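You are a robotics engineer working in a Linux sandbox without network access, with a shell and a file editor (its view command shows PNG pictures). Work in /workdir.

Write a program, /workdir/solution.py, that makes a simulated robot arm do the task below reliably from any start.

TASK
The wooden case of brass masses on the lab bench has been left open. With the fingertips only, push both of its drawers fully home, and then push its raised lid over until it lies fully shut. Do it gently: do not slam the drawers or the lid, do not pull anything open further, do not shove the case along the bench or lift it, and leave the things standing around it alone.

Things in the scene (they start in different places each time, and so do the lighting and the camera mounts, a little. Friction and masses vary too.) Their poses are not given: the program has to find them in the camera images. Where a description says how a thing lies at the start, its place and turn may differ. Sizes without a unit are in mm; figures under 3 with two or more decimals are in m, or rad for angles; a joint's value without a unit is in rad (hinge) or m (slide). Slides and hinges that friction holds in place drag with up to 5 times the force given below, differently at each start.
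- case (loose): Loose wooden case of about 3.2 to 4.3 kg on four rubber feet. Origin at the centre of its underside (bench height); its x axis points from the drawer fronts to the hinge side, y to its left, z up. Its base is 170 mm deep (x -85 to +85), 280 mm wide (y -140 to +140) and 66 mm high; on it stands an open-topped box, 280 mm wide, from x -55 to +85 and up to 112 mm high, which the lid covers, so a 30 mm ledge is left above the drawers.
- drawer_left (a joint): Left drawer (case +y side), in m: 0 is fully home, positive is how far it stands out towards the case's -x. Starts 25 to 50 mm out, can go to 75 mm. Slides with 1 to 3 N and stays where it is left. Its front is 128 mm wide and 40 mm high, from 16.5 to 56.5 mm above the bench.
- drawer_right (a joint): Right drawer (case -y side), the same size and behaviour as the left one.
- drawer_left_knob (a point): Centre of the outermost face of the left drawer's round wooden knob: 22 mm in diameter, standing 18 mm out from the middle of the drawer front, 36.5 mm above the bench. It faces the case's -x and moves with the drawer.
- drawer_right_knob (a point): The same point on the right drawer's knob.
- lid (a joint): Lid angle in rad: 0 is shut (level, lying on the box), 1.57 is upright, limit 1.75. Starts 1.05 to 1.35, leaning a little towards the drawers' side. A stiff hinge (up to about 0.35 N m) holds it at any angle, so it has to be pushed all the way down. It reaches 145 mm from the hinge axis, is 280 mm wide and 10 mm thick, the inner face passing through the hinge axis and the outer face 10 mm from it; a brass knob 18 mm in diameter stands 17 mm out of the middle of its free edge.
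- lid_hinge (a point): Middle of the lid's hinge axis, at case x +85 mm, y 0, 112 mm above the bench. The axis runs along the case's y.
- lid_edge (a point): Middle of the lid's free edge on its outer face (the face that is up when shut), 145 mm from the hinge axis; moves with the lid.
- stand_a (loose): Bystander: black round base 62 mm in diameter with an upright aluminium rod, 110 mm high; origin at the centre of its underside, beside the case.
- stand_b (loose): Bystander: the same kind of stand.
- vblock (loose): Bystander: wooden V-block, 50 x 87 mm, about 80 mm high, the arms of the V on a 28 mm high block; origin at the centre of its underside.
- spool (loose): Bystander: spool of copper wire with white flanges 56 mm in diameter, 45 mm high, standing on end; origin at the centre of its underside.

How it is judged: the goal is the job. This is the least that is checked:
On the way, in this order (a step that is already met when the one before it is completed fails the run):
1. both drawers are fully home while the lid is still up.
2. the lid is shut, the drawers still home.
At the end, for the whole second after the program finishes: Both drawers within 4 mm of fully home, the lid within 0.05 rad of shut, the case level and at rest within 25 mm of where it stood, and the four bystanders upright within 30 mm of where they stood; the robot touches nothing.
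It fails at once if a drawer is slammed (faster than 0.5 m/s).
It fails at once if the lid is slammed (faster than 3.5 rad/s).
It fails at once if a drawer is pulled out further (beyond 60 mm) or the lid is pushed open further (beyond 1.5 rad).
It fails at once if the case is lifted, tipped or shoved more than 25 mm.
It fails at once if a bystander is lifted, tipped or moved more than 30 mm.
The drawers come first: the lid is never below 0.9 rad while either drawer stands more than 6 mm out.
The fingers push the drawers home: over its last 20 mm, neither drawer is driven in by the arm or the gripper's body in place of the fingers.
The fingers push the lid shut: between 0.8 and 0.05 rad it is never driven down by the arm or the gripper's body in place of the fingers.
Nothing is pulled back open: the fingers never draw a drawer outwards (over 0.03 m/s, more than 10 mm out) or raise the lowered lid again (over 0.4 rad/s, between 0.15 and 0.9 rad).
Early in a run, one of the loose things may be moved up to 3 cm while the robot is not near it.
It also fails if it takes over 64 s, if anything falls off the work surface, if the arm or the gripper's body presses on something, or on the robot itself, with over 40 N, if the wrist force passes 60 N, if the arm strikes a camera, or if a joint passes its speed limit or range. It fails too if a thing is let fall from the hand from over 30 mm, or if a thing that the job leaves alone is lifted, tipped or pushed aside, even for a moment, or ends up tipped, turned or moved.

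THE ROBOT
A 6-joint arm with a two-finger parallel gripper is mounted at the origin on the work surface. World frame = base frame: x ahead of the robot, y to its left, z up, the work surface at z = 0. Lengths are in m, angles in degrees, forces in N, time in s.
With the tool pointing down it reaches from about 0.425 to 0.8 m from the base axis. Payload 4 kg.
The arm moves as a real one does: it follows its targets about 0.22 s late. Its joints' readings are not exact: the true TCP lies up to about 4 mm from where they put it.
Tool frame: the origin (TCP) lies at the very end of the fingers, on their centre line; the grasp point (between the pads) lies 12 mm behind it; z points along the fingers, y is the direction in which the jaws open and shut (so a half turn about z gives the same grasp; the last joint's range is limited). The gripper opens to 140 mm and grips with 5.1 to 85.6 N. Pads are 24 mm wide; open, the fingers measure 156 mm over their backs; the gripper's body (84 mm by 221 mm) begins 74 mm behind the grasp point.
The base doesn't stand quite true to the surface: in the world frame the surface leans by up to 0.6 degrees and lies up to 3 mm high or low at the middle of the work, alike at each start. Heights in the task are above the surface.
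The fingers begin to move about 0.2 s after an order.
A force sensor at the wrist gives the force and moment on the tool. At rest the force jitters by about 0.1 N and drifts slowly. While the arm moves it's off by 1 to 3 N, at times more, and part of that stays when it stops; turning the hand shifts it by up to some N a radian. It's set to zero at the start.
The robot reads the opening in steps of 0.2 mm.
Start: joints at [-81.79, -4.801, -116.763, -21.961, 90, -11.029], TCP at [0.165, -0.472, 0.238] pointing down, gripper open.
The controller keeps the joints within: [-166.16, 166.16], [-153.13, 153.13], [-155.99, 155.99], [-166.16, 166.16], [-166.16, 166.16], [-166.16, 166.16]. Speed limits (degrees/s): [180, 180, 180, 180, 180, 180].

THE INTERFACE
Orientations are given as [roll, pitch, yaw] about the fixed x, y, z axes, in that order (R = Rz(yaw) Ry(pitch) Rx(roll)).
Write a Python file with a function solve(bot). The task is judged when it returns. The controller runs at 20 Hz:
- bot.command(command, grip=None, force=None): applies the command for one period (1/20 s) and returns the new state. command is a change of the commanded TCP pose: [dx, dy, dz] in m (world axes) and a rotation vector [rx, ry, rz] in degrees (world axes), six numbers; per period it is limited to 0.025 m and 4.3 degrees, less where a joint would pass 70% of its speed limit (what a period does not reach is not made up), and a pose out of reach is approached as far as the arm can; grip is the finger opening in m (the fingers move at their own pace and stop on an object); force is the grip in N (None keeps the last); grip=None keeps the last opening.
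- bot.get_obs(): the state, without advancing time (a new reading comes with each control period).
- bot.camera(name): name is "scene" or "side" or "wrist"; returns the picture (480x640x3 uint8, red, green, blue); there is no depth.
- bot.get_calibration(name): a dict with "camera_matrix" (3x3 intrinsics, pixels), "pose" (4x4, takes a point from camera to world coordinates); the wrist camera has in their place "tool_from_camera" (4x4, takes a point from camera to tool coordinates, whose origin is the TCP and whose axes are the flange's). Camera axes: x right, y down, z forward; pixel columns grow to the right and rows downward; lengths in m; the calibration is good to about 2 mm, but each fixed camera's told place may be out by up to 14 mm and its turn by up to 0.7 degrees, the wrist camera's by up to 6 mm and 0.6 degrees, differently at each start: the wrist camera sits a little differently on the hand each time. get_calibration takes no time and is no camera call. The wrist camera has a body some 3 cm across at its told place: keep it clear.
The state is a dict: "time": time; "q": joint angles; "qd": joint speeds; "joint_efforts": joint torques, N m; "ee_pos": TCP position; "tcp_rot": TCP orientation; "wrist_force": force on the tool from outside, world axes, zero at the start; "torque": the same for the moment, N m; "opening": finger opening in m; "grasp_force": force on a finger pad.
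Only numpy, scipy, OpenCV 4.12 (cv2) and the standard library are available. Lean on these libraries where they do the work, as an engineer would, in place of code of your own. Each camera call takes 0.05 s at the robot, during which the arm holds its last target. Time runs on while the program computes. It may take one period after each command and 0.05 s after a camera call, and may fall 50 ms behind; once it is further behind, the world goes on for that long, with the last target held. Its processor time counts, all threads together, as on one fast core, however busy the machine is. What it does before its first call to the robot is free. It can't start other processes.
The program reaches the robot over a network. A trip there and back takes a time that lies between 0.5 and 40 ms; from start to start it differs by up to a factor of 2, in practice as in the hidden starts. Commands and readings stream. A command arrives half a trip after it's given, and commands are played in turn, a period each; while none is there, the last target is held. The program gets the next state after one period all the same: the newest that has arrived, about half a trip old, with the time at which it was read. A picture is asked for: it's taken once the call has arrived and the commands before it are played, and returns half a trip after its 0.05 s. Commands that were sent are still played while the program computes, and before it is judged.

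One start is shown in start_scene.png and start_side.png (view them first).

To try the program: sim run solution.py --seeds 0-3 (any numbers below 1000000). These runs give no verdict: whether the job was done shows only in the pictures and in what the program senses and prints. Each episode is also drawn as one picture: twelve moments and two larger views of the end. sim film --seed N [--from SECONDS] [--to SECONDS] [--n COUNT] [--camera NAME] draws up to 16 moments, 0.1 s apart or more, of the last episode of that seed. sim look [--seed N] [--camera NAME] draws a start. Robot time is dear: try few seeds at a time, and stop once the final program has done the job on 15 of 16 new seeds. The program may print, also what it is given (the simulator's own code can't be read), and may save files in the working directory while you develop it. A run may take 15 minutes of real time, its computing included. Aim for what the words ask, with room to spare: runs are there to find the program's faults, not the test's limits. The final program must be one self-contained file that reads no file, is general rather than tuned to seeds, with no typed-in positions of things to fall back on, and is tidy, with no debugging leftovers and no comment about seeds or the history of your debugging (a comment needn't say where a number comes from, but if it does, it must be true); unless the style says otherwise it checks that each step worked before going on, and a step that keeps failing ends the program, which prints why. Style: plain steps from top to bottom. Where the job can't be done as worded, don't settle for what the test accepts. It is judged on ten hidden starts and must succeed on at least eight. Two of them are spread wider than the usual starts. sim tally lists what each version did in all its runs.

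View /workdir/start_scene.png

View /workdir/start_side.png

```bash
cd /workdir; ls -la; sim --help; sim run --help; sim look --help; sim film --help; nproc; python3 -c "import matplotlib"
```

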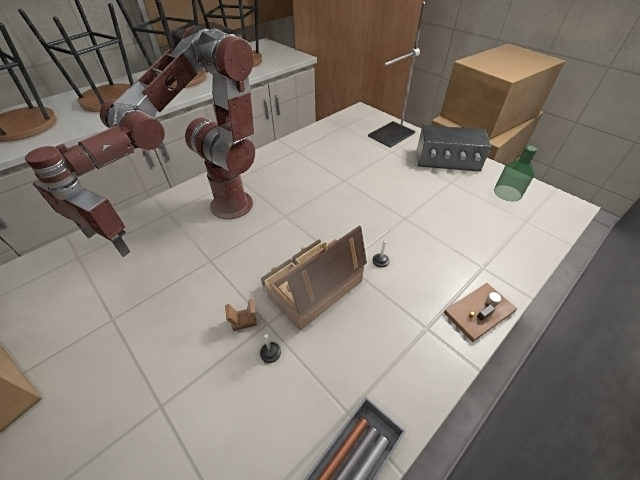

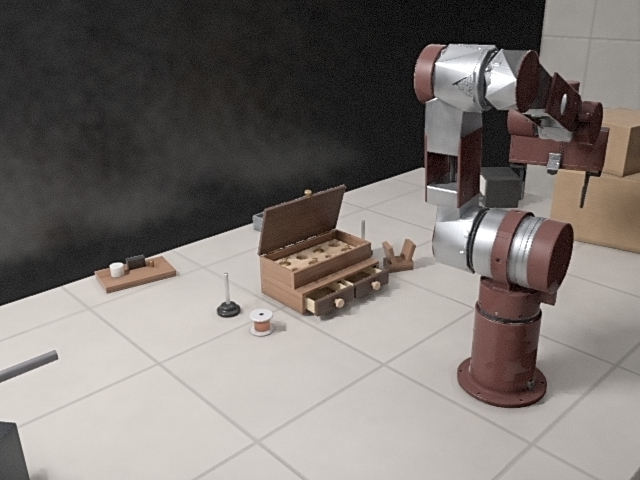

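```text
total 840
drwxr-xr-x  3 agent agent   4096 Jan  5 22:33 .
drwxr-xr-x 23 root  root    4096 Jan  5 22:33 ..
drwxr-xr-x  2 agent agent   4096 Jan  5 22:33 pics
-rw-r--r--  1 agent agent 415910 Jan  1  1970 start_scene.png
-rw-r--r--  1 agent agent 429945 Jan  1  1970 start_side.png
usage: sim [-h] {run,look,film,tally} ...

positional arguments:
  {run,look,film,tally}

options:
  -h, --help            show this help message and exit
usage: sim run [-h] [--seeds SEEDS] [--film] program

positional arguments:
  program

options:
  -h, --help     show this help message and exit
  --seeds SEEDS
  --film
usage: sim look [-h] [--seed SEED] [--camera CAMERA]

options:
  -h, --help       show this help message and exit
  --seed SEED
  --camera CAMERA
usage: sim film [-h] [--seed SEED] [--from START] [--to STOP] [--n N]
                [--camera CAMERA]

options:
  -h, --help       show this help message and exit
  --seed SEED
  --from START
  --to STOP
  --n N
  --camera CAMERA
4
Traceback (most recent call last):
  File "<string>", line 1, in <module>
    import matplotlib
ModuleNotFoundError: No module named 'matplotlib'
```

```bash
cd /workdir; for s in 1 2 3 4 5 6; do sim look --seed $s --camera scene; sim look --seed $s --camera side; done; sim look --seed 1 --camera wrist; ls pics; python3 -c "import cv2,scipy;print(cv2.__version__,scipy.__version__)"
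```

```text
picture: /workdir/pics/look_1.png
picture: /workdir/pics/look_2.png
picture: /workdir/pics/look_3.png
picture: /workdir/pics/look_4.png
picture: /workdir/pics/look_5.png
picture: /workdir/pics/look_6.png
picture: /workdir/pics/look_7.png
picture: /workdir/pics/look_8.png
picture: /workdir/pics/look_9.png
picture: /workdir/pics/look_10.png
picture: /workdir/pics/look_11.png
picture: /workdir/pics/look_12.png
picture: /workdir/pics/look_13.png
look_1.png
look_10.png
look_11.png
look_12.png
look_13.png
look_2.png
look_3.png
look_4.png
look_5.png
look_6.png
look_7.png
look_8.png
look_9.png
4.12.0 1.16.1
```

```bash
cd /workdir; cat > tile.py <<E
import cv2,sys,numpy as np
out,c=sys.argv[1],int(sys.argv[2]); ims=[cv2.imread(f) for f in sys.argv[3:]]
while len(ims)%c: ims.append(ims[0]*0)
cv2.imwrite(out,np.vstack([np.hstack(ims[i:i+c]) for i in range(0,len(ims),c)]))
E
python3 tile.py a.png 3 pics/look_{1,3,5,7,9,11}.png;python3 tile.py b.png 3 pics/look_{2,4,6,8,10,12}.png
```

View /workdir/a.png

View /workdir/b.png

View /workdir/pics/look_13.png

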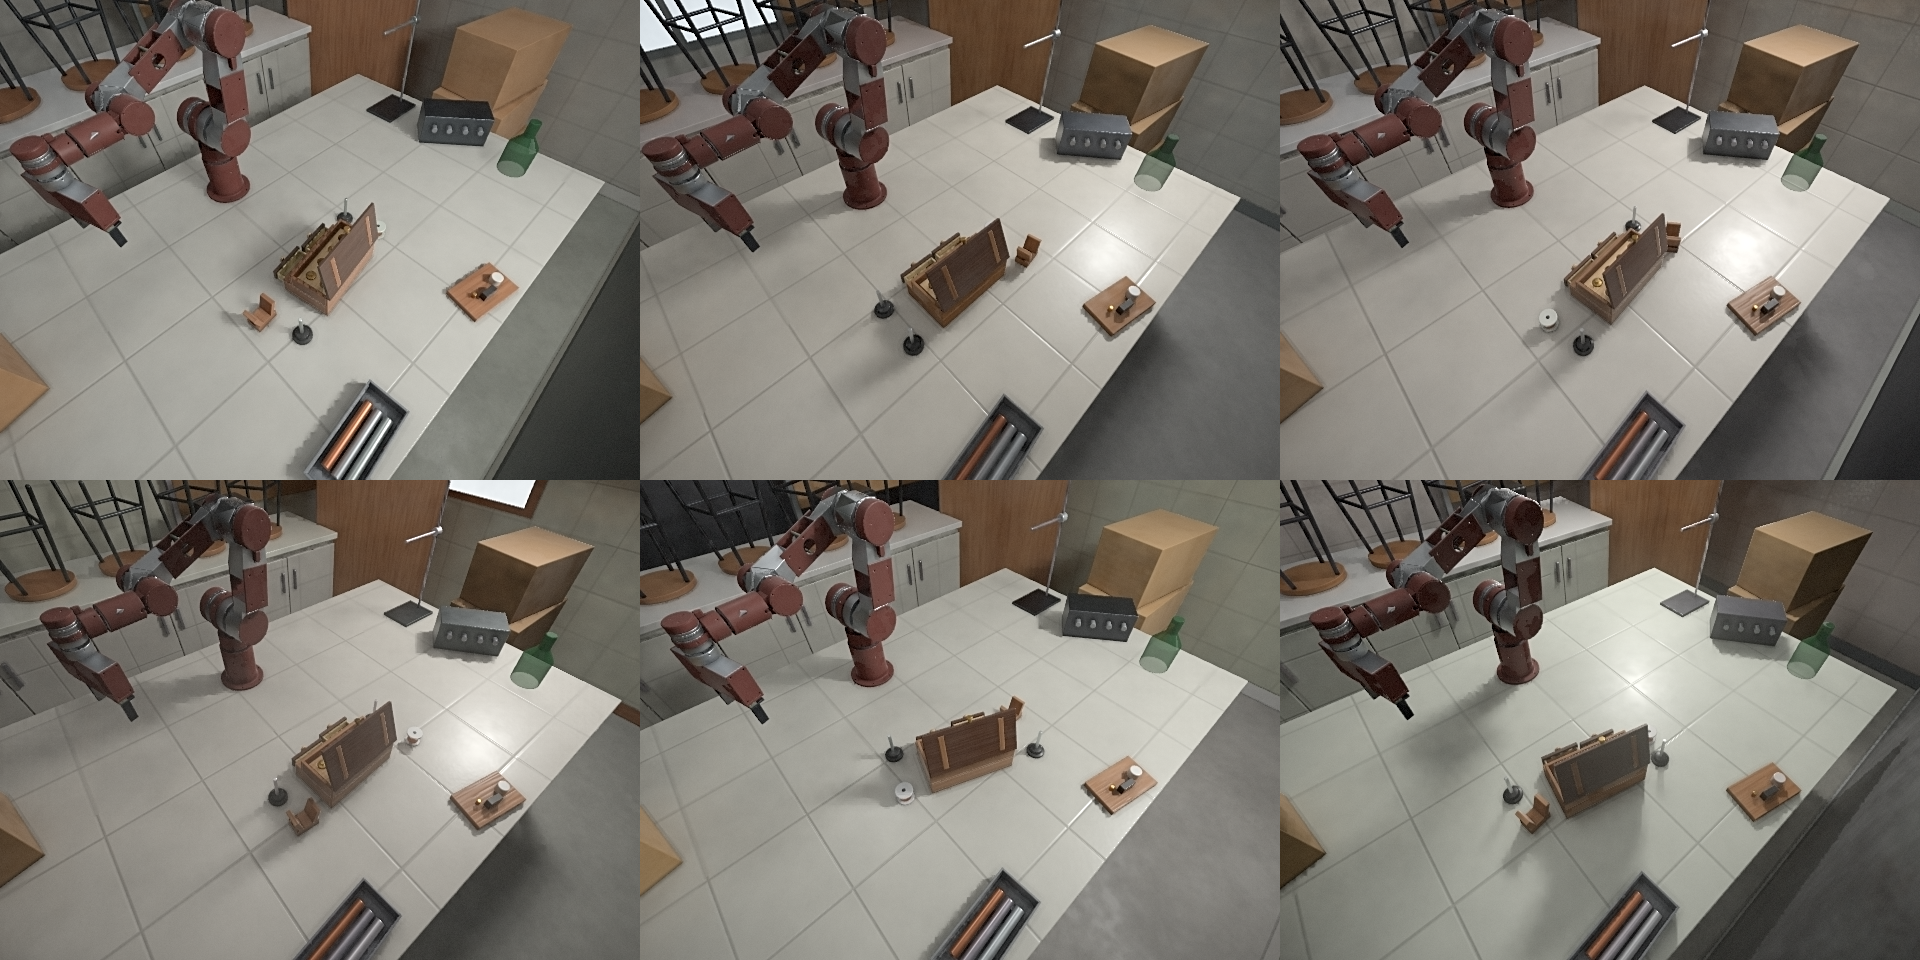

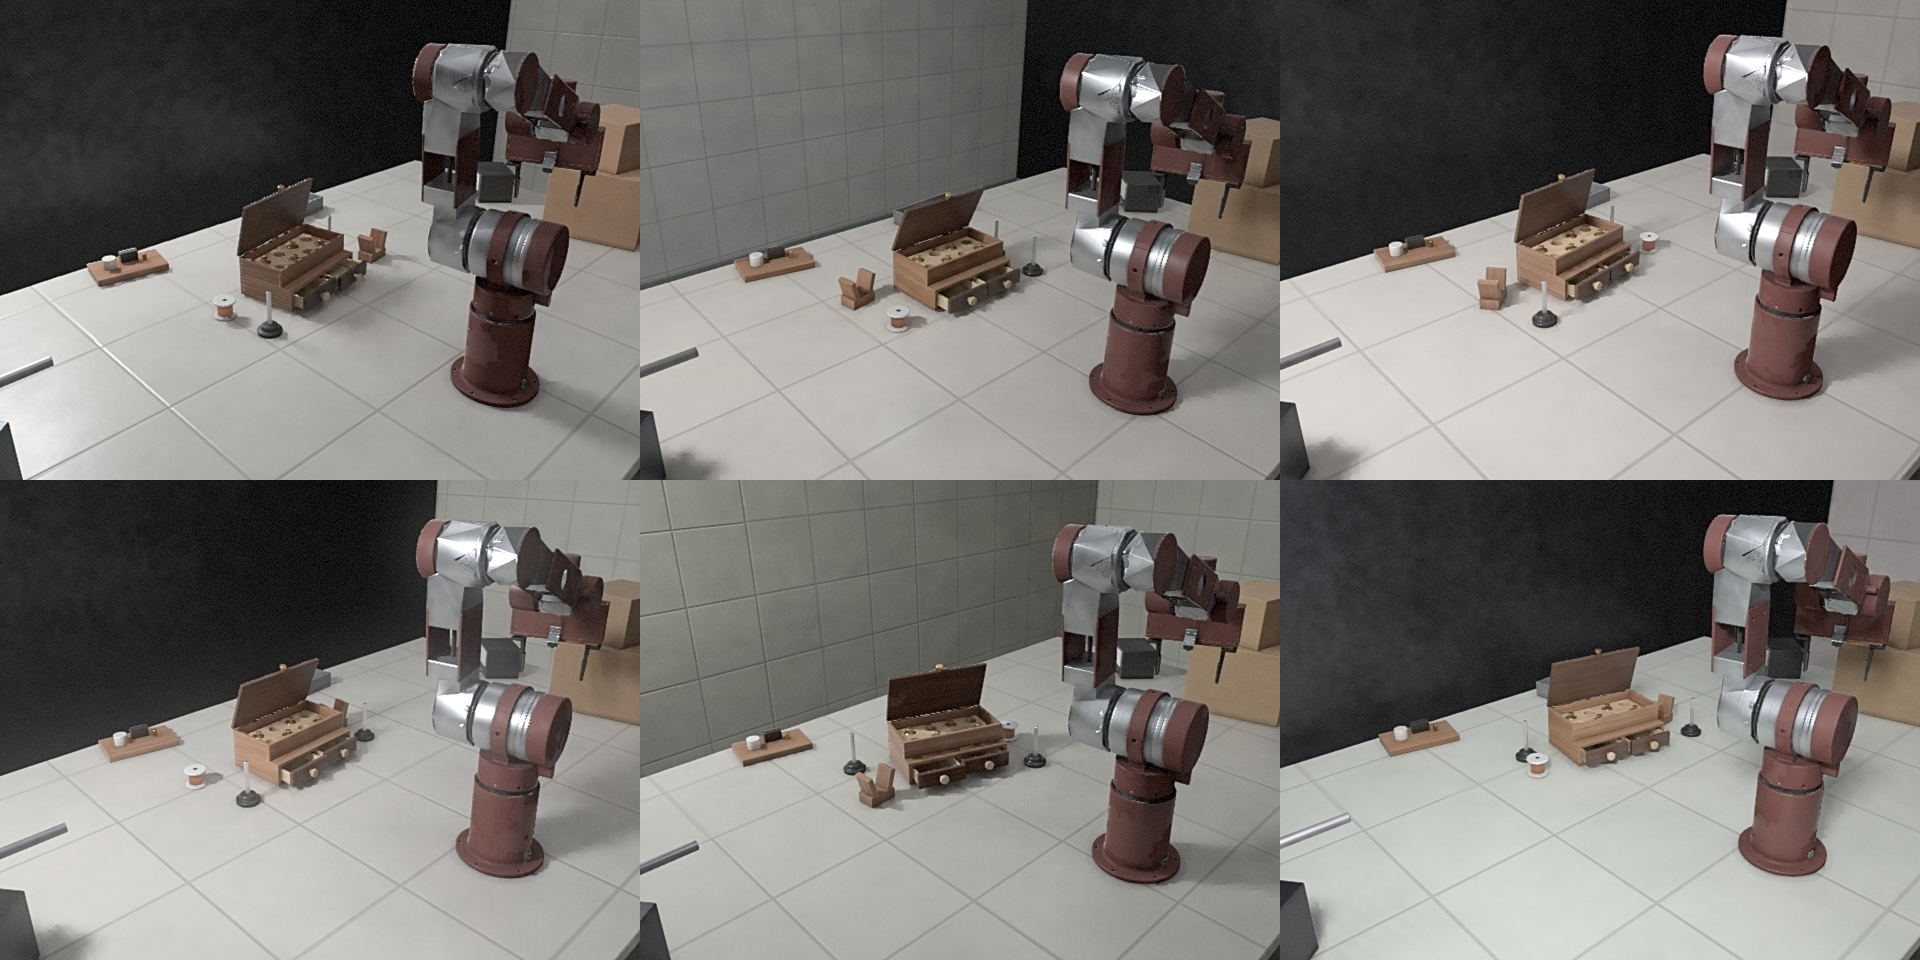

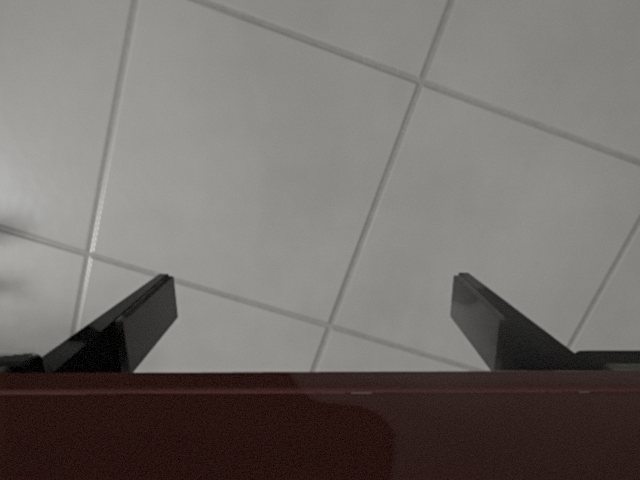

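```bash
cd /workdir; mkdir -p data; cat > probe.py <<E
import numpy as np, pickle, time
np.set_printoptions(precision=4,suppress=True)
def solve(bot):
    print(bot.get_obs())
    d={}
    for n in ("scene","side","wrist"):
        c=bot.get_calibration(n); print(n,c)
        d[n]=(bot.camera(n),c)
    pickle.dump(d,open("data/p0.pkl","wb"))
E
sim run probe.py --seeds 1
```

```text
seed 1: ran (1.47 s)
  peaks (forces smoothed over 0.04 s; joint_speed as a share of its limit): {'wrist_N': 0.45, 'joint_speed': 0.0}
  printed:
    {'time': 0.0, 'q': array([ -81.7815,   -4.5435, -117.2962,  -21.6962,   90.0051,  -11.0294]), 'qd': array([-0.0667, -0.1102,  0.1169, -0.1943,  0.1142,  0.1202]), 'joint_efforts': array([ -0.2441, -23.3133,  25.944 ,  -6.0654,  -0.015 ,   0.0065]), 'ee_pos': array([ 0.1641, -0.467 ,  0.2305]), 'tcp_rot': array([-179.7928,    1.036 ,  -70.7503]), 'wrist_force': array([0., 0., 0.]), 'torque': array([0.0046, 0.0031, 0.0017]), 'grasp_force': 0.0, 'opening': 0.1404}
    scene {'camera_matrix': array([[328.774 ,   0.    , 322.4186],
           [  0.    , 328.774 , 237.654 ],
           [  0.    ,   0.    ,   1.    ]]), 'pose': array([[ 0.6971,  0.562 , -0.4452,  1.0242],
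           [ 0.717 , -0.5455,  0.434 , -0.4352],
           [ 0.001 , -0.6218, -0.7832,  0.951 ],
           [ 0.    ,  0.    ,  0.    ,  1.    ]])}
    side {'camera_matrix': array([[626.4496,   0.    , 309.6562],
           [  0.    , 626.4496, 232.5685],
           [  0.    ,   0.    ,   1.    ]]), 'pose': array([[-0.6878, -0.2821,  0.6688, -0.5297],
           [-0.7258,  0.2793, -0.6287,  1.013 ],
           [-0.0094, -0.9178, -0.3968,  0.7994],
           [ 0.    ,  0.    ,  0.    ,  1.    ]])}
    wrist {'camera_matrix': array([[377.8436,   0.    , 320.8944],
           [  0.    , 377.8436, 237.0139],
           [  0.    ,   0.    ,   1.    ]]), 'tool_from_camera': array([[-0.0008, -0.969 , -0.2472,  0.0739],
           [ 1.    , -0.0007, -0.0002, -0.0007],
           [ 0.    , -0.2472,  0.969 , -0.1809],
           [ 0.    ,  0.    ,  0.    ,  1.    ]])}
1 run
```

```bash
cd /workdir; cat > vis.py <<'E'
import numpy as np, cv2, pickle, itertools, time
from scipy.optimize import minimize
from scipy.spatial.transform import Rotation as Rot
def box(x,y,z): return np.array(list(itertools.product(x,y,z)))
def parts(s):
    x,y,yaw,lid,dl,dr=s
    P=[box((-.085,.085),(-.14,.14),(.003,.066)),box((-.055,.085),(-.14,.14),(.066,.112))]
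    P.append(Rot.from_euler('y',lid).apply(box((-.145,0),(-.14,.14),(0,.01)))+[.085,0,.112])
    for sg,d in((1,dl),(-1,dr)): P.append(box((-.085-d,-.08),(sg*.004,sg*.132),(.0165,.0565)))
    return (Rot.from_euler('z',yaw).apply(np.vstack(P))+[x,y,0]).reshape(-1,8,3)
def proj(P,K,T):
    c=(P-T[:3,3])@T[:3,:3]; return c[...,:2]/c[...,2:]*K[0,0]+K[:2,2]
def wood(im):
    h=cv2.cvtColor(cv2.GaussianBlur(im,(3,3),0),cv2.COLOR_RGB2HSV)
    return cv2.inRange(h,(3,55,20),(25,255,255))
if __name__=="__main__":
    d=pickle.load(open('data/p0.pkl','rb'))
    V=[(wood(d[n][0]),d[n][1]['camera_matrix'],d[n][1]['pose']) for n in('scene','side')]
    def cost(s):
        t=0
        for m,K,T in V:
            r=np.zeros_like(m)
            for p in proj(parts([*s,.035,.035]),K,T): cv2.fillConvexPoly(r,cv2.convexHull((p*16).astype(np.int32)),255,shift=4)
            t+=cv2.countNonZero(r)-2*cv2.countNonZero(r&m)
        return t
    s=np.array([.57,0,0,1.2]);r=minimize(cost,s,method='Nelder-Mead',options=dict(initial_simplex=np.vstack([s,s+np.diag([.03,.03,.2,.1])])));print(r.x,r.nfev)
    for f in 'ab':
        cv2.imwrite(f+'m.png',wood(cv2.imread(f+'.png')[...,::-1].copy()))
E
python3 vis.py; python3 tile.py m.png 1 am.png bm.png
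```

View /workdir/m.png

```text
[0.60233986 0.00536769 0.21516223 1.17789482] 128
```

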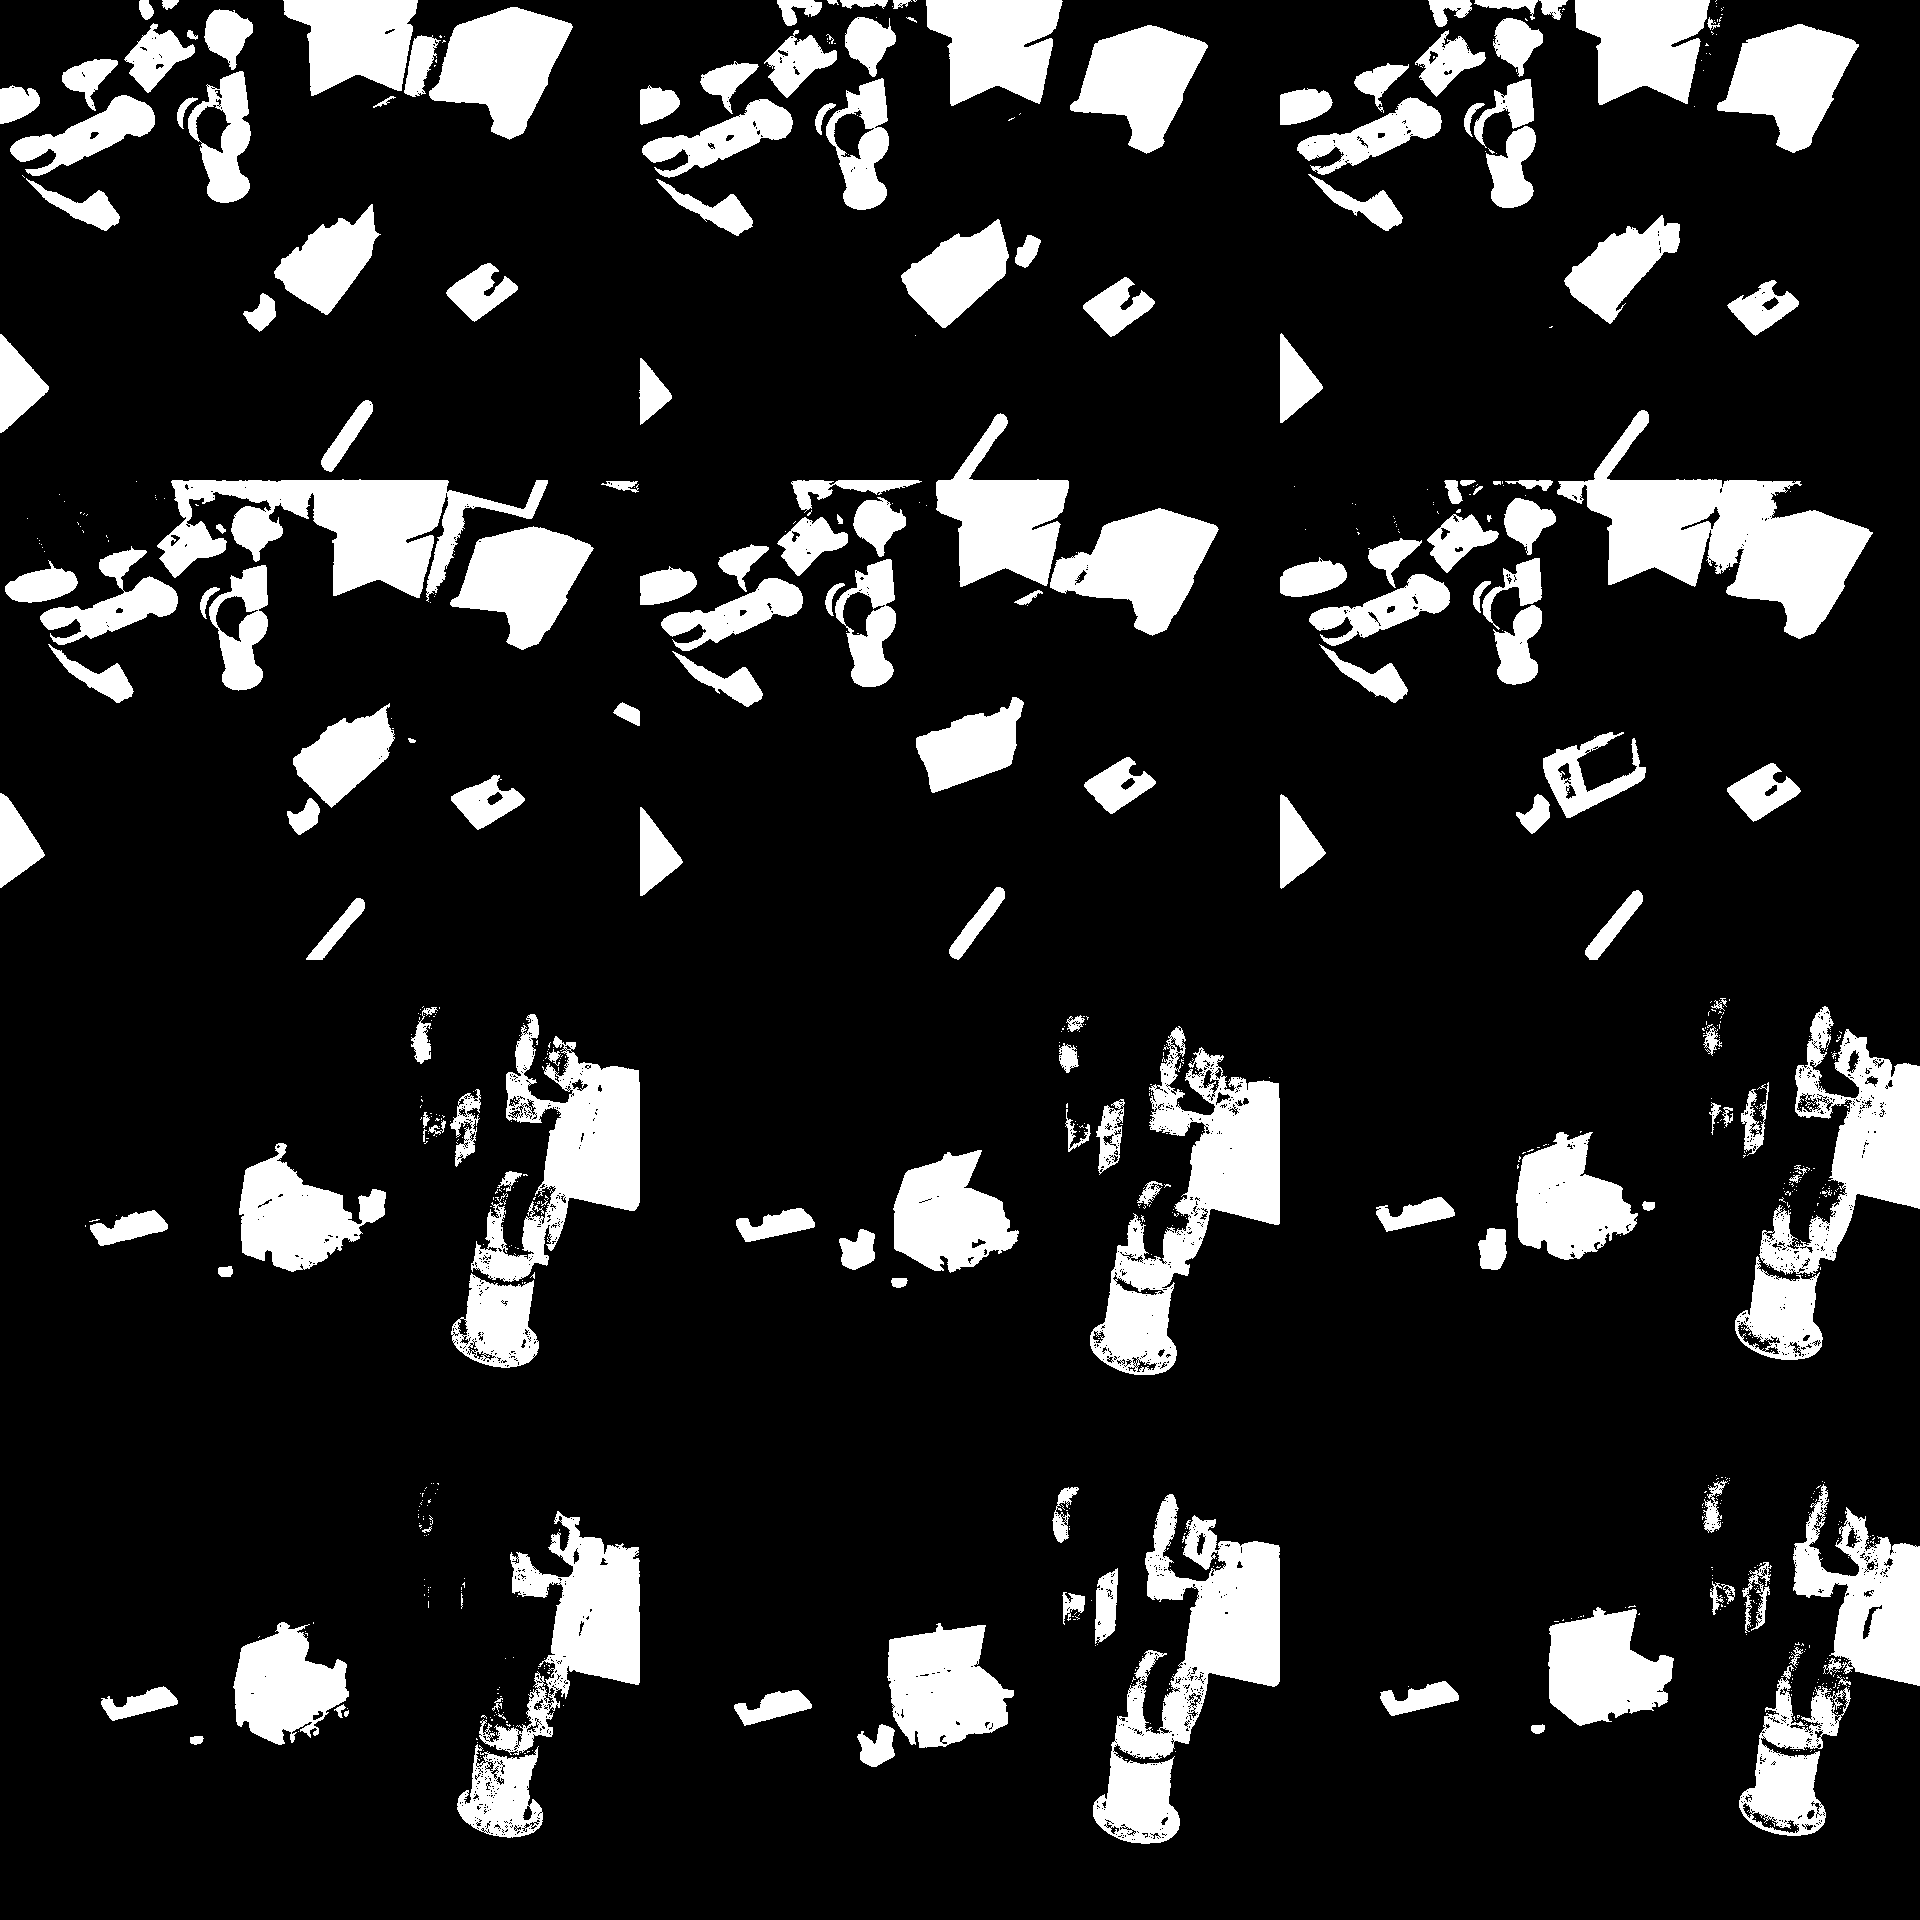

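```bash
cd /workdir; cat > probe.py <<'E'
import numpy as np, pickle, time
from scipy.spatial.transform import Rotation as Rot
np.set_printoptions(precision=4,suppress=True,linewidth=200)
def ori(yaw,tilt): return Rot.from_euler('xyz',[180,-tilt,yaw],degrees=True)
def solve(bot):
    o=bot.get_obs(); S=dict(p=o['ee_pos'].copy(),R=Rot.from_euler('xyz',o['tcp_rot'],degrees=True)); log=[];views=[]
    def move(p,R,v=.25,grip=None):
        dp=np.array(p)-S['p']; dr=(R*S['R'].inv()).as_rotvec(degrees=True)
        n=int(max(np.linalg.norm(dp)/v,np.linalg.norm(dr)/45,.4)*20)
        for w in np.diff((1-np.cos(np.linspace(0,np.pi,n+1)))/2): log.append(bot.command(np.r_[dp*w,dr*w],grip=grip))
        S.update(p=np.array(p),R=R)
        for i in range(10): log.append(bot.command(np.zeros(6)))
        o=log[-1];print(o['time'],p,o['ee_pos'],o['tcp_rot'],o['q'],o['wrist_force'])
    def snap(): views.append((bot.get_obs(),{n:(bot.camera(n),bot.get_calibration(n)) for n in('scene','side','wrist')}))
    snap()
    move([.38,-.3,.3],ori(-38,0))
    move([.5,-.015,.3],ori(12,20));snap()
    move([.48,-.02,.22],ori(12,25));snap()
    move([.47,-.02,.2],ori(12,10));snap()
    move([.42,-.03,.1],ori(12,0),grip=0);snap()
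    move([.37,-.04,.06],ori(12,0),v=.06);snap()
    move([.45,-.03,.32],ori(12,0));
    move([.58,0,.32],ori(12,0));snap()
    move([.76,0.03,.32],ori(12,0),v=.12);snap()
    pickle.dump((log,views),open("data/p1.pkl","wb"))
E
sim run probe.py --seeds 1; python3 -c "
import pickle,cv2
l,v=pickle.load(open('data/p1.pkl','rb'))
for i,(o,d) in enumerate(v):
  for n in d: cv2.imwrite(f'data/{n}{i}.png',d[n][0][...,::-1])
"; python3 tile.py a.png 3 data/wrist{1,2,3,4,6}.png data/side{4,5,7}.png data/scene5.png
```

View /workdir/a.png

```text
seed 1: ran (14.83 s)
  peaks (forces smoothed over 0.04 s; joint_speed as a share of its limit): {'wrist_N': 2.49, 'joint_speed': 0.52}
  printed:
    1.775 [0.38, -0.3, 0.3] [ 0.3799 -0.3054  0.3076] [179.8027  -0.9948 -38.0988] [ -50.126   -11.5208 -110.1089   -9.6022   90.0143  -12.0254] [-0.0378  0.3796 -0.2832]
    3.475 [0.5, -0.015, 0.3] [ 0.5005 -0.0208  0.3084] [179.7736 -21.0352  11.895 ] [ -18.9305  -19.5139 -131.888   -40.7615  100.4009  -29.0955] [ 0.0814  0.5013 -0.1096]
    4.5583 [0.48, -0.02, 0.22] [ 0.4813 -0.0249  0.2292] [179.7434 -26.0578  12.05  ] [ -22.2517  -10.6345 -149.0494  -70.5489  104.1141  -31.4682] [-0.1093  0.6008 -0.1247]
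    5.6333 [0.47, -0.02, 0.2] [ 0.4705 -0.0251  0.2077] [179.8354 -11.1374  11.9692] [ -17.8109  -11.6746 -138.1134  -46.2163   95.3619  -29.3051] [ 0.2041  0.687  -0.0646]
    6.7167 [0.42, -0.03, 0.1] [ 0.4216 -0.035   0.1093] [179.7573  -1.1837  12.0086] [ -18.0521   -1.1203 -144.7215  -54.7473   90.3828  -30.0544] [-0.0519  0.3867 -0.1095]
    8.4417 [0.37, -0.04, 0.06] [ 0.3709 -0.0451  0.0683] [179.7715  -1.0614  12.0018] [ -22.0556    3.0276 -155.9018  -69.9368   90.4051  -34.0517] [-0.0623  0.7375 -0.1395]
    10.175 [0.45, -0.03, 0.32] [ 0.45   -0.035   0.3266] [179.8489  -0.9607  11.9827] [ -16.8816  -19.0088 -112.0246   -3.9301   90.3314  -28.8604] [ 0.1763  0.6544 -0.02  ]
    11.175 [0.58, 0, 0.32] [ 0.5798 -0.0053  0.3279] [179.8022  -1.0139  11.9909] [-10.1069   5.2386 -90.521   -6.7735  90.1981 -22.0943] [ 0.0525  0.5008 -0.1837]
    13.35 [0.76, 0.03, 0.32] [0.7605 0.0249 0.3279] [179.7942  -1.0323  11.9946] [ -5.3818  42.8221 -37.7591   8.3722  90.1118 -17.3736] [ 0.2202  0.7879 -0.1335]
seed 1 drawn, picture: /workdir/pics/film_2_1.png
1 run
```

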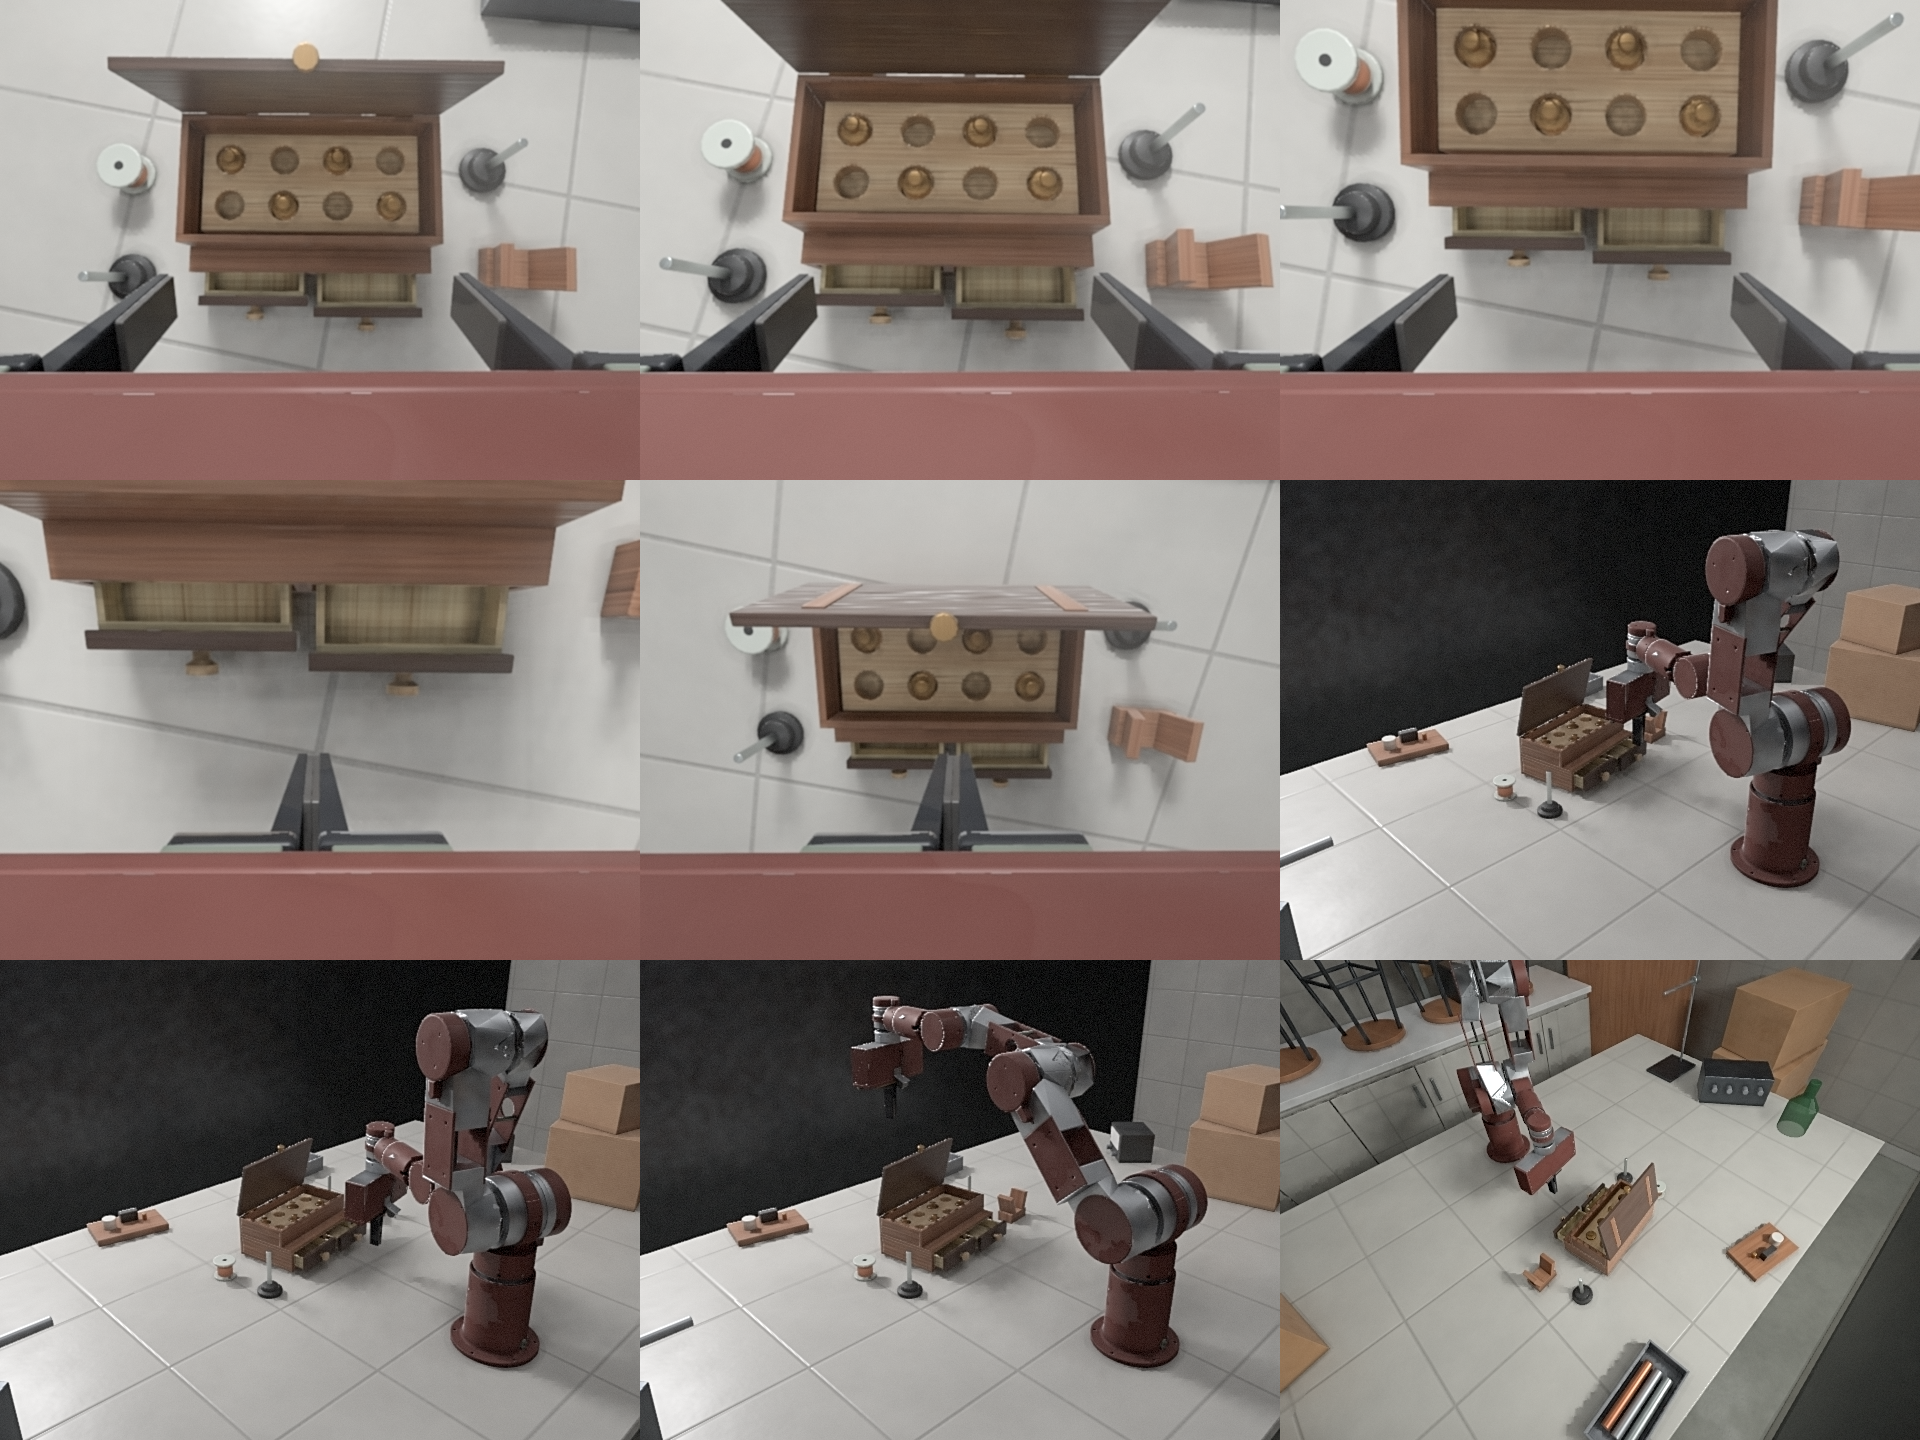

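```bash
cd /workdir; cat > kin.py <<'E'
import pickle,numpy as np
from scipy.spatial.transform import Rotation as Rot
from scipy.optimize import least_squares
np.set_printoptions(precision=4,suppress=True,linewidth=200)
l,v=pickle.load(open('data/p1.pkl','rb'))
print(v[0][0])
for o in l[:12]: print(o['time'],o['q'],o['ee_pos'],o['tcp_rot'])
def fk(q,R,p):
    q=np.radians(q);d1,a2,a3,d4,d5,d6=p[:6]
    a=q[1];b=q[1]-q[2];c=b+q[3]
    r=a2*np.sin(a)+a3*np.sin(b)+d5*np.sin(c);z=d1+a2*np.cos(a)+a3*np.cos(b)+d5*np.cos(c)
    return Rot.from_euler('z',q[0]).apply([r,d4,z])+d6*R[:,2]
f=lambda p:np.concatenate([fk(o['q'],Rot.from_euler('xyz',o['tcp_rot'],degrees=True).as_matrix(),p)-o['ee_pos'] for o in l])
r=least_squares(f,[.2,.4,.3,.1,.1,.2]);print(r.x,abs(r.fun).max())
E
python3 kin.py; python3 -c "
import cv2,numpy as np
a=cv2.resize(cv2.imread('data/wrist1.png')[30:350,90:520],None,fx=3,fy=3,interpolation=cv2.INTER_CUBIC)
b=cv2.resize(cv2.imread('data/side5.png')[150:342,230:430],None,fx=5,fy=5,interpolation=cv2.INTER_CUBIC)
cv2.imwrite('a.png',np.hstack([a,b]))"
```

View /workdir/a.png

```text
{'time': 0.0, 'q': array([ -81.7815,   -4.5435, -117.2962,  -21.6962,   90.0051,  -11.0294]), 'qd': array([-0.0667, -0.1102,  0.1169, -0.1943,  0.1142,  0.1202]), 'joint_efforts': array([ -0.2441, -23.3133,  25.944 ,  -6.0654,  -0.015 ,   0.0065]), 'ee_pos': array([ 0.1641, -0.467 ,  0.2305]), 'tcp_rot': array([-179.7928,    1.036 ,  -70.7503]), 'wrist_force': array([0., 0., 0.]), 'torque': array([0.0046, 0.0031, 0.0017]), 'grasp_force': 0.0, 'opening': 0.1404}
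0.225 [ -81.7842   -4.54   -117.3019  -21.6919   90.0036  -11.0295] [ 0.1641 -0.467   0.2304] [-179.7917    1.0495  -70.7528]
0.275 [ -81.7839   -4.5358 -117.3093  -21.6869   90.004   -11.0294] [ 0.1641 -0.4669  0.2303] [-179.7881    1.0657  -70.7525]
0.325 [ -81.773    -4.5527 -117.3059  -21.6884   89.9948  -11.0292] [ 0.1641 -0.4669  0.2304] [-179.8013    1.0462  -70.7419]
0.375 [ -81.661    -4.667  -117.3144  -21.6581   89.9864  -11.0434] [ 0.165  -0.4666  0.2312] [-179.8238    0.9736  -70.616 ]
0.425 [ -81.3744   -4.9353 -117.2956  -21.5553   89.9852  -11.1059] [ 0.1673 -0.4657  0.2332] [-179.8594    0.7928  -70.2675]
0.475 [ -80.888    -5.3605 -117.2902  -21.3487   89.9817  -11.1891] [ 0.1712 -0.4639  0.2361] [-179.9052    0.5735  -69.6984]
0.525 [ -80.1703   -5.9252 -117.3043  -21.0122   89.9825  -11.299 ] [ 0.1768 -0.4607  0.2394] [-179.9453    0.3631  -68.8711]
0.575 [ -79.2143   -6.6262 -117.3609  -20.5718   89.9825  -11.4259] [ 0.1842 -0.4561  0.2431] [-179.9848    0.1631  -67.7883]
0.625 [ -78.0278   -7.4027 -117.4655  -20.0064   89.9931  -11.5617] [ 0.1931 -0.4497  0.2464] [-179.9955    0.0567  -66.4661]
0.675 [ -76.6237   -8.2249 -117.5718  -19.3215   90.004   -11.6988] [ 0.2034 -0.4419  0.2496] [-179.9909    0.0241  -64.9249]
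0.725 [ -75.0043   -9.072  -117.6113  -18.5626   90.0184  -11.827 ] [ 0.2151 -0.4331  0.2533] [-179.9868   -0.0266  -63.1773]
0.775 [ -73.1965   -9.9115 -117.5778  -17.7676   90.0324  -11.9379] [ 0.228  -0.4235  0.2574] [-179.9893   -0.1058  -61.2586]
[0.3016 0.3155 0.3128 0.0957 0.2271 0.2605] 3.885780586188048e-16
```

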